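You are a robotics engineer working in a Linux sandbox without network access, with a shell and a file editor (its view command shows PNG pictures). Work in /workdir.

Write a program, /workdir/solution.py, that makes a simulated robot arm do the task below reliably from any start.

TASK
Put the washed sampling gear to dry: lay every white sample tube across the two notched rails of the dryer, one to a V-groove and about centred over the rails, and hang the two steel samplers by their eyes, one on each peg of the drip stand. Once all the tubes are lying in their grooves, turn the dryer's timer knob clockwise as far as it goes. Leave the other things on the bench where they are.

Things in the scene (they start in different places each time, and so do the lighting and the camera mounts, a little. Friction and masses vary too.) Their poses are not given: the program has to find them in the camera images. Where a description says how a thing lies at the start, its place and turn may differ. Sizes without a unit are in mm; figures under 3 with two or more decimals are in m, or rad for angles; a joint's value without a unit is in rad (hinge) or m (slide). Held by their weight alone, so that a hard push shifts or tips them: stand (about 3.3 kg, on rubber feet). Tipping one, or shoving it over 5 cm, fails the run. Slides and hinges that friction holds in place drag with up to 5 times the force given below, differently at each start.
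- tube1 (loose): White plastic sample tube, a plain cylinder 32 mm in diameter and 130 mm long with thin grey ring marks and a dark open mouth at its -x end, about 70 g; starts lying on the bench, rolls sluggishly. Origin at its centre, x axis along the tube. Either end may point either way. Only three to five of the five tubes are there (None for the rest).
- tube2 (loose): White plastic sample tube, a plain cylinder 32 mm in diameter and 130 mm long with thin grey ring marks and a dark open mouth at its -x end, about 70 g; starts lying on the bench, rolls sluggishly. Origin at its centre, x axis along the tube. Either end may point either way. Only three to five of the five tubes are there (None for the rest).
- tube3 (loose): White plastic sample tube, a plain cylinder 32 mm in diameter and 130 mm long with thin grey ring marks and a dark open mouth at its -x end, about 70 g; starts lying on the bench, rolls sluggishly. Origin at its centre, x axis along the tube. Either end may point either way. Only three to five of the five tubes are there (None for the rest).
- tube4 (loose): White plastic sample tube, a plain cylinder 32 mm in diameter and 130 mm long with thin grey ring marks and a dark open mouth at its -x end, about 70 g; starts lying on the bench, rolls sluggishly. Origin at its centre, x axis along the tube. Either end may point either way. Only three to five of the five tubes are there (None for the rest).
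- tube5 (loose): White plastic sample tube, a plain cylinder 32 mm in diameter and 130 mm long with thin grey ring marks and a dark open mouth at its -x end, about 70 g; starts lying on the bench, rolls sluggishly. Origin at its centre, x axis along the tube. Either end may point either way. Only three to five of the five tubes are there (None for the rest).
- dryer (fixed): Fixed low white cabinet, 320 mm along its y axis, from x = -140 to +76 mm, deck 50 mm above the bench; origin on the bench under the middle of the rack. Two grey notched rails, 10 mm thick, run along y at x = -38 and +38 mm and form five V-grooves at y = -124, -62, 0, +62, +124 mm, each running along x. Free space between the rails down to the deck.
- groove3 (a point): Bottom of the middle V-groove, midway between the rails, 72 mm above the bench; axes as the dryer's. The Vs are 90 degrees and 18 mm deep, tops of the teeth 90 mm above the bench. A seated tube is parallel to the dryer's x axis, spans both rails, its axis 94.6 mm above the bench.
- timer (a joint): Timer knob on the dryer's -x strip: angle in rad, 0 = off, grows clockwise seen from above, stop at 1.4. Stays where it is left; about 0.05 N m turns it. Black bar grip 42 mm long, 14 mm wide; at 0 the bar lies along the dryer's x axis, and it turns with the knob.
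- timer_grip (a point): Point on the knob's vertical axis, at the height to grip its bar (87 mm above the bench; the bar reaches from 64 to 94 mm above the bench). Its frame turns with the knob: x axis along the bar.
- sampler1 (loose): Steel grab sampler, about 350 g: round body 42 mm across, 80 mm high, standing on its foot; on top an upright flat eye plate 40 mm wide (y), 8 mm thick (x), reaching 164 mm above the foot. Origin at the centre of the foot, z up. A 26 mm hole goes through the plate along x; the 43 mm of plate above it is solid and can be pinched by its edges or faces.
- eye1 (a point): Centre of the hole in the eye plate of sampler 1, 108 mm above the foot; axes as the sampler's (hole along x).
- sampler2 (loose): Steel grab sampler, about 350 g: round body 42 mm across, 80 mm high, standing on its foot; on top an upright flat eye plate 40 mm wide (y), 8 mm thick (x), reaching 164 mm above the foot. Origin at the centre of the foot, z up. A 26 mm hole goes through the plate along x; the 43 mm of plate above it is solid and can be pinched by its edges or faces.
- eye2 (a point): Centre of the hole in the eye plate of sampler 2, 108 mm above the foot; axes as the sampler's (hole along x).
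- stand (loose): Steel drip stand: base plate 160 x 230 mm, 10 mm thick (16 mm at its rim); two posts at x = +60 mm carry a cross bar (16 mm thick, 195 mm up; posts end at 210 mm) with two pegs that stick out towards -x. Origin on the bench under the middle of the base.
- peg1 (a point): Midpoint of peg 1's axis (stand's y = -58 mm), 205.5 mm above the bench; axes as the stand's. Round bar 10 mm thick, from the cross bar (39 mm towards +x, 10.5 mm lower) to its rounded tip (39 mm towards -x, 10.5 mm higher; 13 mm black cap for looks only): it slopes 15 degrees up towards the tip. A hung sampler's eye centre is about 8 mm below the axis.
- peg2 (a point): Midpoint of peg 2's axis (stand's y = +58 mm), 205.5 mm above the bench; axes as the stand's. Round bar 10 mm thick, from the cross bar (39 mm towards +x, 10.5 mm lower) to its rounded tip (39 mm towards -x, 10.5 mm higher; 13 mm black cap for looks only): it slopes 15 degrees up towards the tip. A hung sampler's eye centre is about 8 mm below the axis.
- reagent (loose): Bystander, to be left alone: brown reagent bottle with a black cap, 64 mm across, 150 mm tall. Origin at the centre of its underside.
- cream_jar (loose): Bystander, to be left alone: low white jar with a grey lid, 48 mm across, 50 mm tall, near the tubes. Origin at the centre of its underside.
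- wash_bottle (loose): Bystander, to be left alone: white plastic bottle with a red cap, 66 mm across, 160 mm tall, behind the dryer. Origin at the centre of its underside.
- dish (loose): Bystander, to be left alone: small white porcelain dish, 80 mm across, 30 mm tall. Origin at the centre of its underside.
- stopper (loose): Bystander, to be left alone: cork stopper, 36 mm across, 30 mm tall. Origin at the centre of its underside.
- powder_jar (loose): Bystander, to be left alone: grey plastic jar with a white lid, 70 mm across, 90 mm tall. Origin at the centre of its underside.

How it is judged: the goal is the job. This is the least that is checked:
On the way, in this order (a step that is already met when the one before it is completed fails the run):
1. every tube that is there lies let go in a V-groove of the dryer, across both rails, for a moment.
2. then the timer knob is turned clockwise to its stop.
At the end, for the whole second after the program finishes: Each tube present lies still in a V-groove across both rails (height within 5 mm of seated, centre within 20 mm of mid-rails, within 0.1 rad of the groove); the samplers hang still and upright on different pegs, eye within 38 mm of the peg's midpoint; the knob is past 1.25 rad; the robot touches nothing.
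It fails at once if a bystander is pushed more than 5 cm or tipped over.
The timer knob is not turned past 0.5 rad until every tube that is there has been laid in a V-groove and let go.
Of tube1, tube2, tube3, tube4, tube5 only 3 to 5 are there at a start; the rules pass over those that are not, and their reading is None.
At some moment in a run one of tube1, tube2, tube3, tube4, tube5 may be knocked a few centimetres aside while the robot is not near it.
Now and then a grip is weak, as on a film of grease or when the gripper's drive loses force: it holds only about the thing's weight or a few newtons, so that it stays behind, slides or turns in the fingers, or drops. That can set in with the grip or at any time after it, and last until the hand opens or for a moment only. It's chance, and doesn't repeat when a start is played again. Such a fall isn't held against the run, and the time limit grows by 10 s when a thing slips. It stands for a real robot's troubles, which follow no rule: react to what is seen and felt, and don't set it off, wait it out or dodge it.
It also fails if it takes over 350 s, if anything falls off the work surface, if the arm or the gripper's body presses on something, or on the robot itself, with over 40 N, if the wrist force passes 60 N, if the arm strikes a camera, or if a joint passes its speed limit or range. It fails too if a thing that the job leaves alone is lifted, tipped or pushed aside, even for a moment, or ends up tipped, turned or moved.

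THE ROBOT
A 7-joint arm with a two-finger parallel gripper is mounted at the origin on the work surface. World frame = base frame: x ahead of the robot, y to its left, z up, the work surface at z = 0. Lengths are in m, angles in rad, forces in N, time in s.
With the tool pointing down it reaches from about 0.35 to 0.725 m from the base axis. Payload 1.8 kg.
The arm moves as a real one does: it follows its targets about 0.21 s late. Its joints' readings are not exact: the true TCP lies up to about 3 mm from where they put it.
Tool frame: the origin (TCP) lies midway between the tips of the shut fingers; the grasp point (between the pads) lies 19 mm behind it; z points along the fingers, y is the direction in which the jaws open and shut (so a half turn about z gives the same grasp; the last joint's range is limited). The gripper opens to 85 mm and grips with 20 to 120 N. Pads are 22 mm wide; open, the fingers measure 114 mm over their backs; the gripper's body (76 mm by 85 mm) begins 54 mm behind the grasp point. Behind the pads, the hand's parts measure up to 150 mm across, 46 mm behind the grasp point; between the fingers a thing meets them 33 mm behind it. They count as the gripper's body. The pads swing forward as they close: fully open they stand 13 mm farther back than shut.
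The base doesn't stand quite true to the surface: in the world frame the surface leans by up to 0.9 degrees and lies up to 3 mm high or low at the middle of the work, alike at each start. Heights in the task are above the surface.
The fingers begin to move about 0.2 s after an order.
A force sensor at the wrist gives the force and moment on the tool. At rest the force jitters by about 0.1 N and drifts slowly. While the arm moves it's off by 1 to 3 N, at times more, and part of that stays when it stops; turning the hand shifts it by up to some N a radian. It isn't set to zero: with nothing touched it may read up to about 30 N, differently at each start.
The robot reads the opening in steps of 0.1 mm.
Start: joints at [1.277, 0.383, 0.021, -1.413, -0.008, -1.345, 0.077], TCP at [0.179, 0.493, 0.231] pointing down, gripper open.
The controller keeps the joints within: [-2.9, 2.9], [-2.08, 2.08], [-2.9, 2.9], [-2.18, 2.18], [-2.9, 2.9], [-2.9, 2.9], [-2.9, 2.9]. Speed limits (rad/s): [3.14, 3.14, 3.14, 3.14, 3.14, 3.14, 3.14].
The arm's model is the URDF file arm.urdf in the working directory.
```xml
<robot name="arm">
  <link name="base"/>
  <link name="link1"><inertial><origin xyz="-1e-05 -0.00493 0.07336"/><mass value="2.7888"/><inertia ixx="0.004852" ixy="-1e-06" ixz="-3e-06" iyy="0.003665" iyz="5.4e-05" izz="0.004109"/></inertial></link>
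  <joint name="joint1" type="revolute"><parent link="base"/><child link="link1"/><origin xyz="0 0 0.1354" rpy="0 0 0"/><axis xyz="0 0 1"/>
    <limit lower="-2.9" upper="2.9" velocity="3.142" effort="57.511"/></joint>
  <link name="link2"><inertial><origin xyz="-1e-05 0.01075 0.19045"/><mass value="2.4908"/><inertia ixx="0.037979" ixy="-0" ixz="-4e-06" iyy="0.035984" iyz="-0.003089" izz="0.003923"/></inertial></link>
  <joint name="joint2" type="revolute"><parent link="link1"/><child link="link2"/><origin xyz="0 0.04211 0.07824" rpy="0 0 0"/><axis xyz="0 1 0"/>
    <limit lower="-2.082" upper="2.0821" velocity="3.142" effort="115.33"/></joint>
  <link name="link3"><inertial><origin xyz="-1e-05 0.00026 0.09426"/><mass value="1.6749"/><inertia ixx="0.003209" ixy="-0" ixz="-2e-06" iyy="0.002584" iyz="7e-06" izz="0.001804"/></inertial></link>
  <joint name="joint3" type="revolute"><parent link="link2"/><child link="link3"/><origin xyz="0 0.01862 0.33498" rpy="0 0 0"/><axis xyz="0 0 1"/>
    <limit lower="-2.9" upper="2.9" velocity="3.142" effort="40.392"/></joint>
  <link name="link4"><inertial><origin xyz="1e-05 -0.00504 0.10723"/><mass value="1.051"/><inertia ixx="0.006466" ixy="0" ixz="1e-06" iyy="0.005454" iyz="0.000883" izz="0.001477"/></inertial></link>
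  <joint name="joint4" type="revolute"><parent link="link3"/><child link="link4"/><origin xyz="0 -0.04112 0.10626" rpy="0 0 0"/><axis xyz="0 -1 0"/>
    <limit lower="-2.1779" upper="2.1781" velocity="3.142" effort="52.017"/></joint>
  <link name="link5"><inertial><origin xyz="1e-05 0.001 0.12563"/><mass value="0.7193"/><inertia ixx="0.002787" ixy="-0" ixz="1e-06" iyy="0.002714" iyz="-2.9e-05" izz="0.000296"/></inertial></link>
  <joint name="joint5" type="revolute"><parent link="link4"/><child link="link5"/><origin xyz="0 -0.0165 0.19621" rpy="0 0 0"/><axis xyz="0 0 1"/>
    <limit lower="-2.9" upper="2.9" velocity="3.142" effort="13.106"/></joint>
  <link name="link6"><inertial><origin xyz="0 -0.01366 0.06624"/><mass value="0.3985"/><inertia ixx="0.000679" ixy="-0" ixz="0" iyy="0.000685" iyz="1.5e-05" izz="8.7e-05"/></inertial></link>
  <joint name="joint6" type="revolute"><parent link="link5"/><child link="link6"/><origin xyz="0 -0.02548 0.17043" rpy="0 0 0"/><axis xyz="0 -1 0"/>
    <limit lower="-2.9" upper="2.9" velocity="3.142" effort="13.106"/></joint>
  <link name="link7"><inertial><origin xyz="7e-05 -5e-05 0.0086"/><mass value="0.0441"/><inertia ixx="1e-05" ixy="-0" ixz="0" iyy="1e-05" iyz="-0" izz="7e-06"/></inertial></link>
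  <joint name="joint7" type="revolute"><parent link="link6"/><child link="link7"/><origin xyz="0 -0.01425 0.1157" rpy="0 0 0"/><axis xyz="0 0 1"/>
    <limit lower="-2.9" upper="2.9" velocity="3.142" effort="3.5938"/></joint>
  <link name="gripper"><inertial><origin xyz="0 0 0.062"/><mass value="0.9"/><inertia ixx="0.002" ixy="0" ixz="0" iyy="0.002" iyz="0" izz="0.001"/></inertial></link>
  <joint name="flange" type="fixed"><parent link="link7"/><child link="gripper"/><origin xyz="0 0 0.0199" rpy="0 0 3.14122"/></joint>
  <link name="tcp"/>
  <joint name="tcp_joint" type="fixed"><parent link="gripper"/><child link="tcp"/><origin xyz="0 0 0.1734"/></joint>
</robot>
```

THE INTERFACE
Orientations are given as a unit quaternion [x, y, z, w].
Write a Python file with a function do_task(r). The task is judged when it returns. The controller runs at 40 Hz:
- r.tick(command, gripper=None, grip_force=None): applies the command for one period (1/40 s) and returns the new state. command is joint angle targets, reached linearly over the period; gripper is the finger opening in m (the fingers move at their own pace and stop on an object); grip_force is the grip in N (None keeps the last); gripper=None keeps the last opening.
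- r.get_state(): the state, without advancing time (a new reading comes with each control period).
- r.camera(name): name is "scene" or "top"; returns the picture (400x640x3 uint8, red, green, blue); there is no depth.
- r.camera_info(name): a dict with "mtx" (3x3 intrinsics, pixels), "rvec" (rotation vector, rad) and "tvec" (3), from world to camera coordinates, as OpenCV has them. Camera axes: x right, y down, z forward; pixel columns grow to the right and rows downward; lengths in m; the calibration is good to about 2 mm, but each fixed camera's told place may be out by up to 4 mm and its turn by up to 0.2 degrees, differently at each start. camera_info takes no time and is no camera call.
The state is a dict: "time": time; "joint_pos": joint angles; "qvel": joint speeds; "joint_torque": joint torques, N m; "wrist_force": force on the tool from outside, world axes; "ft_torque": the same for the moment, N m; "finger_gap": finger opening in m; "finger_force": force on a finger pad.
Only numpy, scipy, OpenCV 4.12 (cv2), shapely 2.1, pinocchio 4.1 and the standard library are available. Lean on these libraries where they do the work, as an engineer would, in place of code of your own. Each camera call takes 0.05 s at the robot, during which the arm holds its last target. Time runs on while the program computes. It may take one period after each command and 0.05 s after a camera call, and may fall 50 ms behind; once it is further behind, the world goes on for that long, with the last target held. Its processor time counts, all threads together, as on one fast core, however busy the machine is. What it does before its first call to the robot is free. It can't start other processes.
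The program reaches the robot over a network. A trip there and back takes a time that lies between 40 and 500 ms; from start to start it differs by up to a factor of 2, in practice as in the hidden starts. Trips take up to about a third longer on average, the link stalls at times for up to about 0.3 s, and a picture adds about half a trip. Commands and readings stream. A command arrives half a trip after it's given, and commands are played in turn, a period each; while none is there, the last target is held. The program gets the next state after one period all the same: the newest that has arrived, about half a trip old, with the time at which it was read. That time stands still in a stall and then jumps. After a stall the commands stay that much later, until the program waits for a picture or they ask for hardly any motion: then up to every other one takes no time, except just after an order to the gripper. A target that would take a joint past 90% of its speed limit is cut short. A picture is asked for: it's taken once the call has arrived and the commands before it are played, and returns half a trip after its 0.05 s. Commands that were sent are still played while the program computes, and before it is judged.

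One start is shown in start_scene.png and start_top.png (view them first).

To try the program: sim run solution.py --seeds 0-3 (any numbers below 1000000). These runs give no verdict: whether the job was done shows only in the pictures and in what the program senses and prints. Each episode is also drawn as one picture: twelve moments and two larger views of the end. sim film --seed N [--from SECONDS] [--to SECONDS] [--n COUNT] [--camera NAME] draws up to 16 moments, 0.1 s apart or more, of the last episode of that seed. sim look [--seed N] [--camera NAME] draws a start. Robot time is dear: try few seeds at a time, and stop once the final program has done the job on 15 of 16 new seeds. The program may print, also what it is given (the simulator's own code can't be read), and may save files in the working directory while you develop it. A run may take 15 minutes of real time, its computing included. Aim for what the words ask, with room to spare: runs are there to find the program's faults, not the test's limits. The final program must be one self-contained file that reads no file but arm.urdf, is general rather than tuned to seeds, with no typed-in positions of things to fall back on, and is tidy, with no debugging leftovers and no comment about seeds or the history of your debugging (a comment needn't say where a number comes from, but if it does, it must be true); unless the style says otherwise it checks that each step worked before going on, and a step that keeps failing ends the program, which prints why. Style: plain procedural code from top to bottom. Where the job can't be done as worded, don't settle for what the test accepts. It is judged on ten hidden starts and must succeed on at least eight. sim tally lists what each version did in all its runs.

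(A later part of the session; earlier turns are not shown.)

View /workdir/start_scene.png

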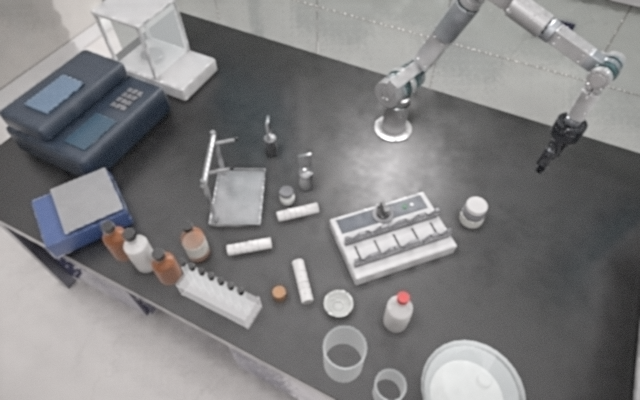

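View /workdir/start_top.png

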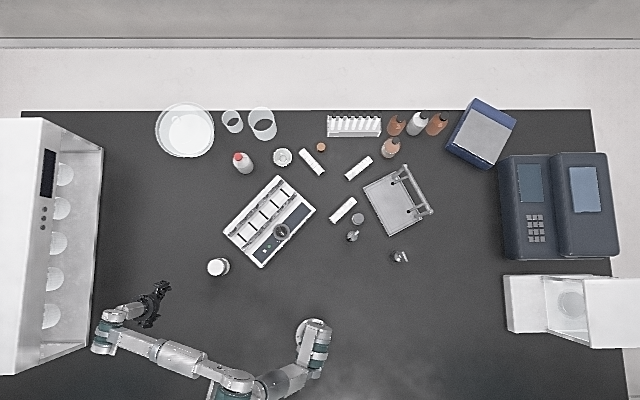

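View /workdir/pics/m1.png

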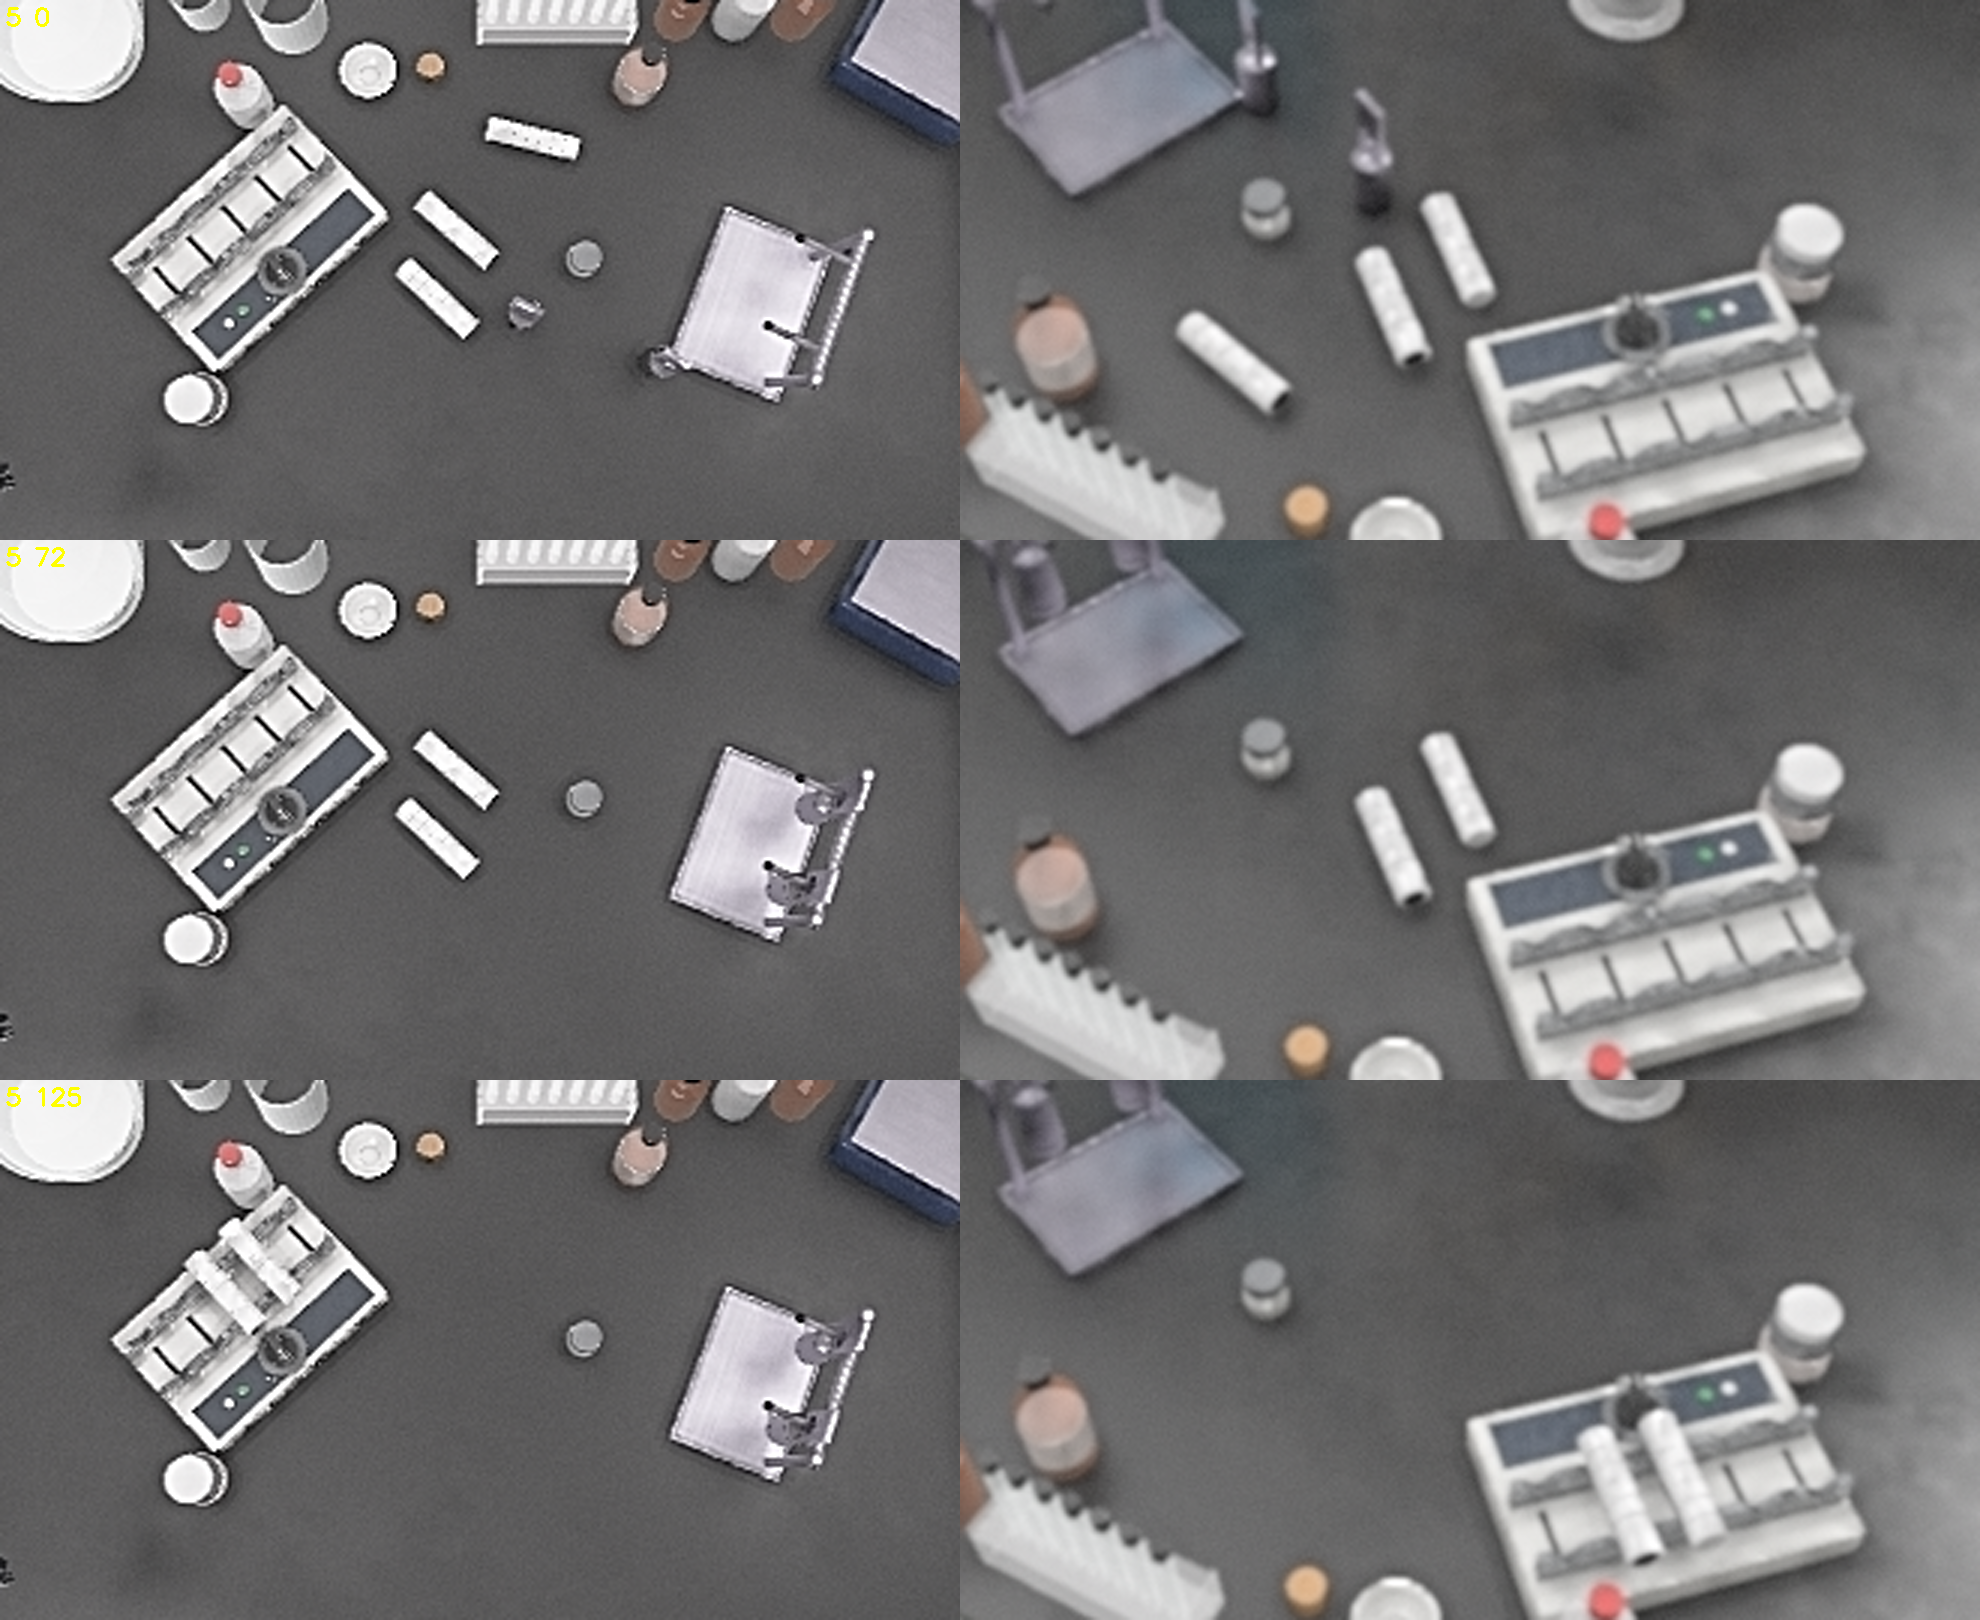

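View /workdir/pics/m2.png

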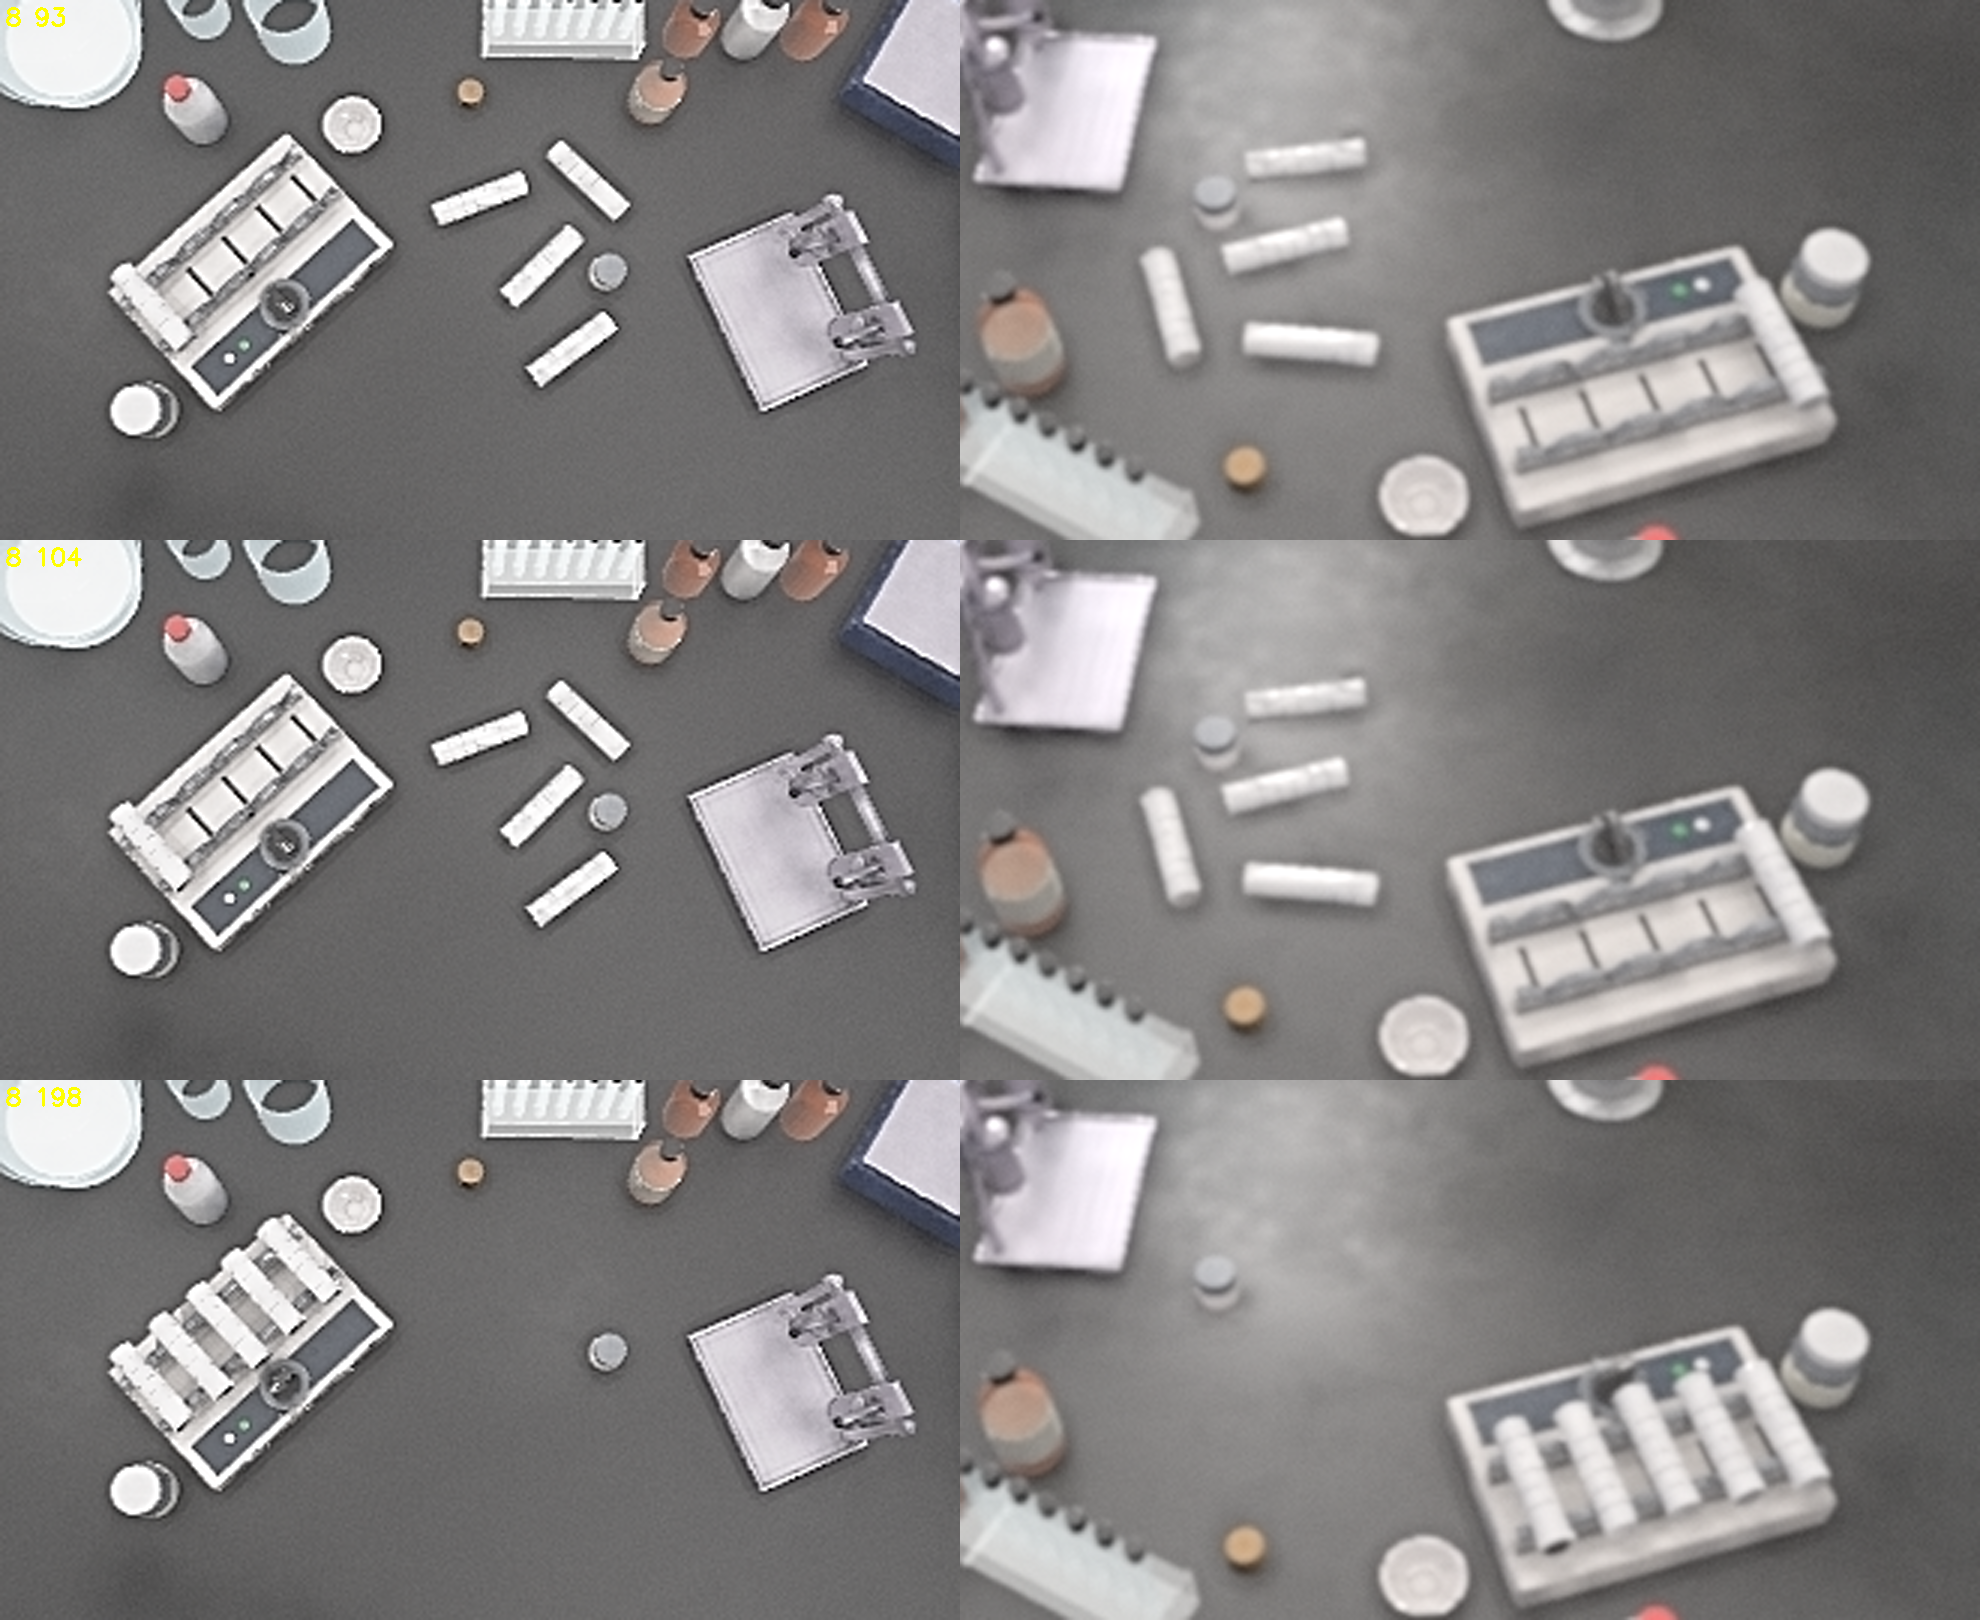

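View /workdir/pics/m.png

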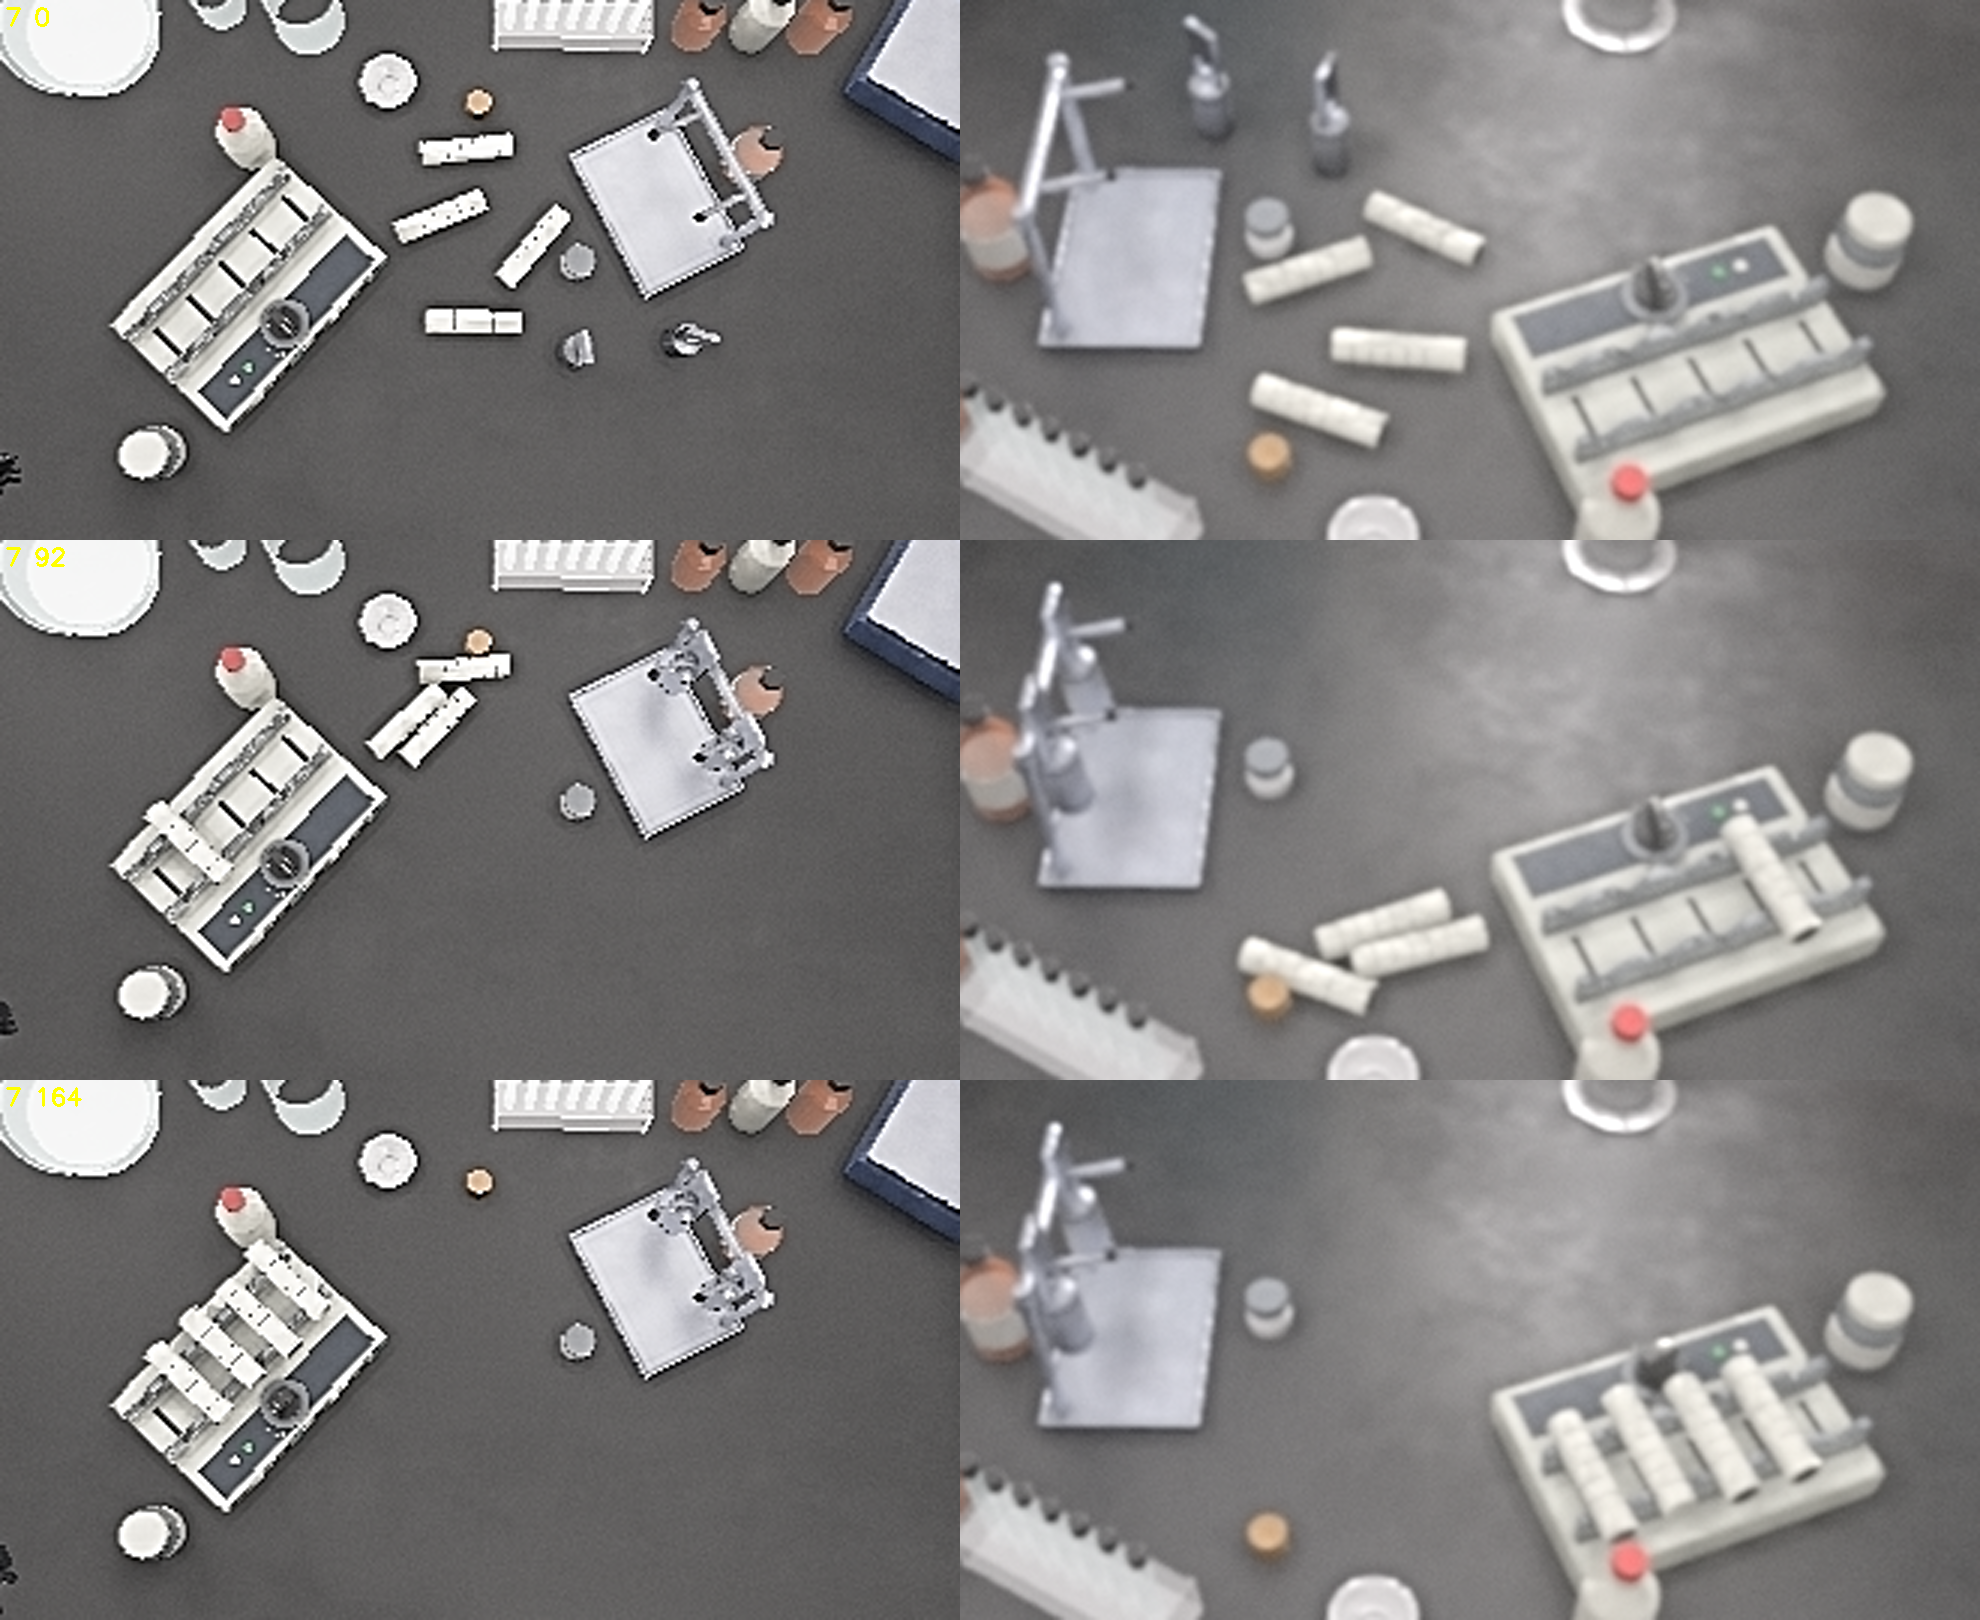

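```bash
cd /workdir; sim film --seed 5 --from 0 --to 72 --n 16 --camera top; sim film --seed 8 --from 0 --to 75 --n 16 --camera top
```

View /workdir/pics/film_24_5.png

```text
picture: /workdir/pics/part_0_5.png
picture: /workdir/pics/part_1_8.png
```

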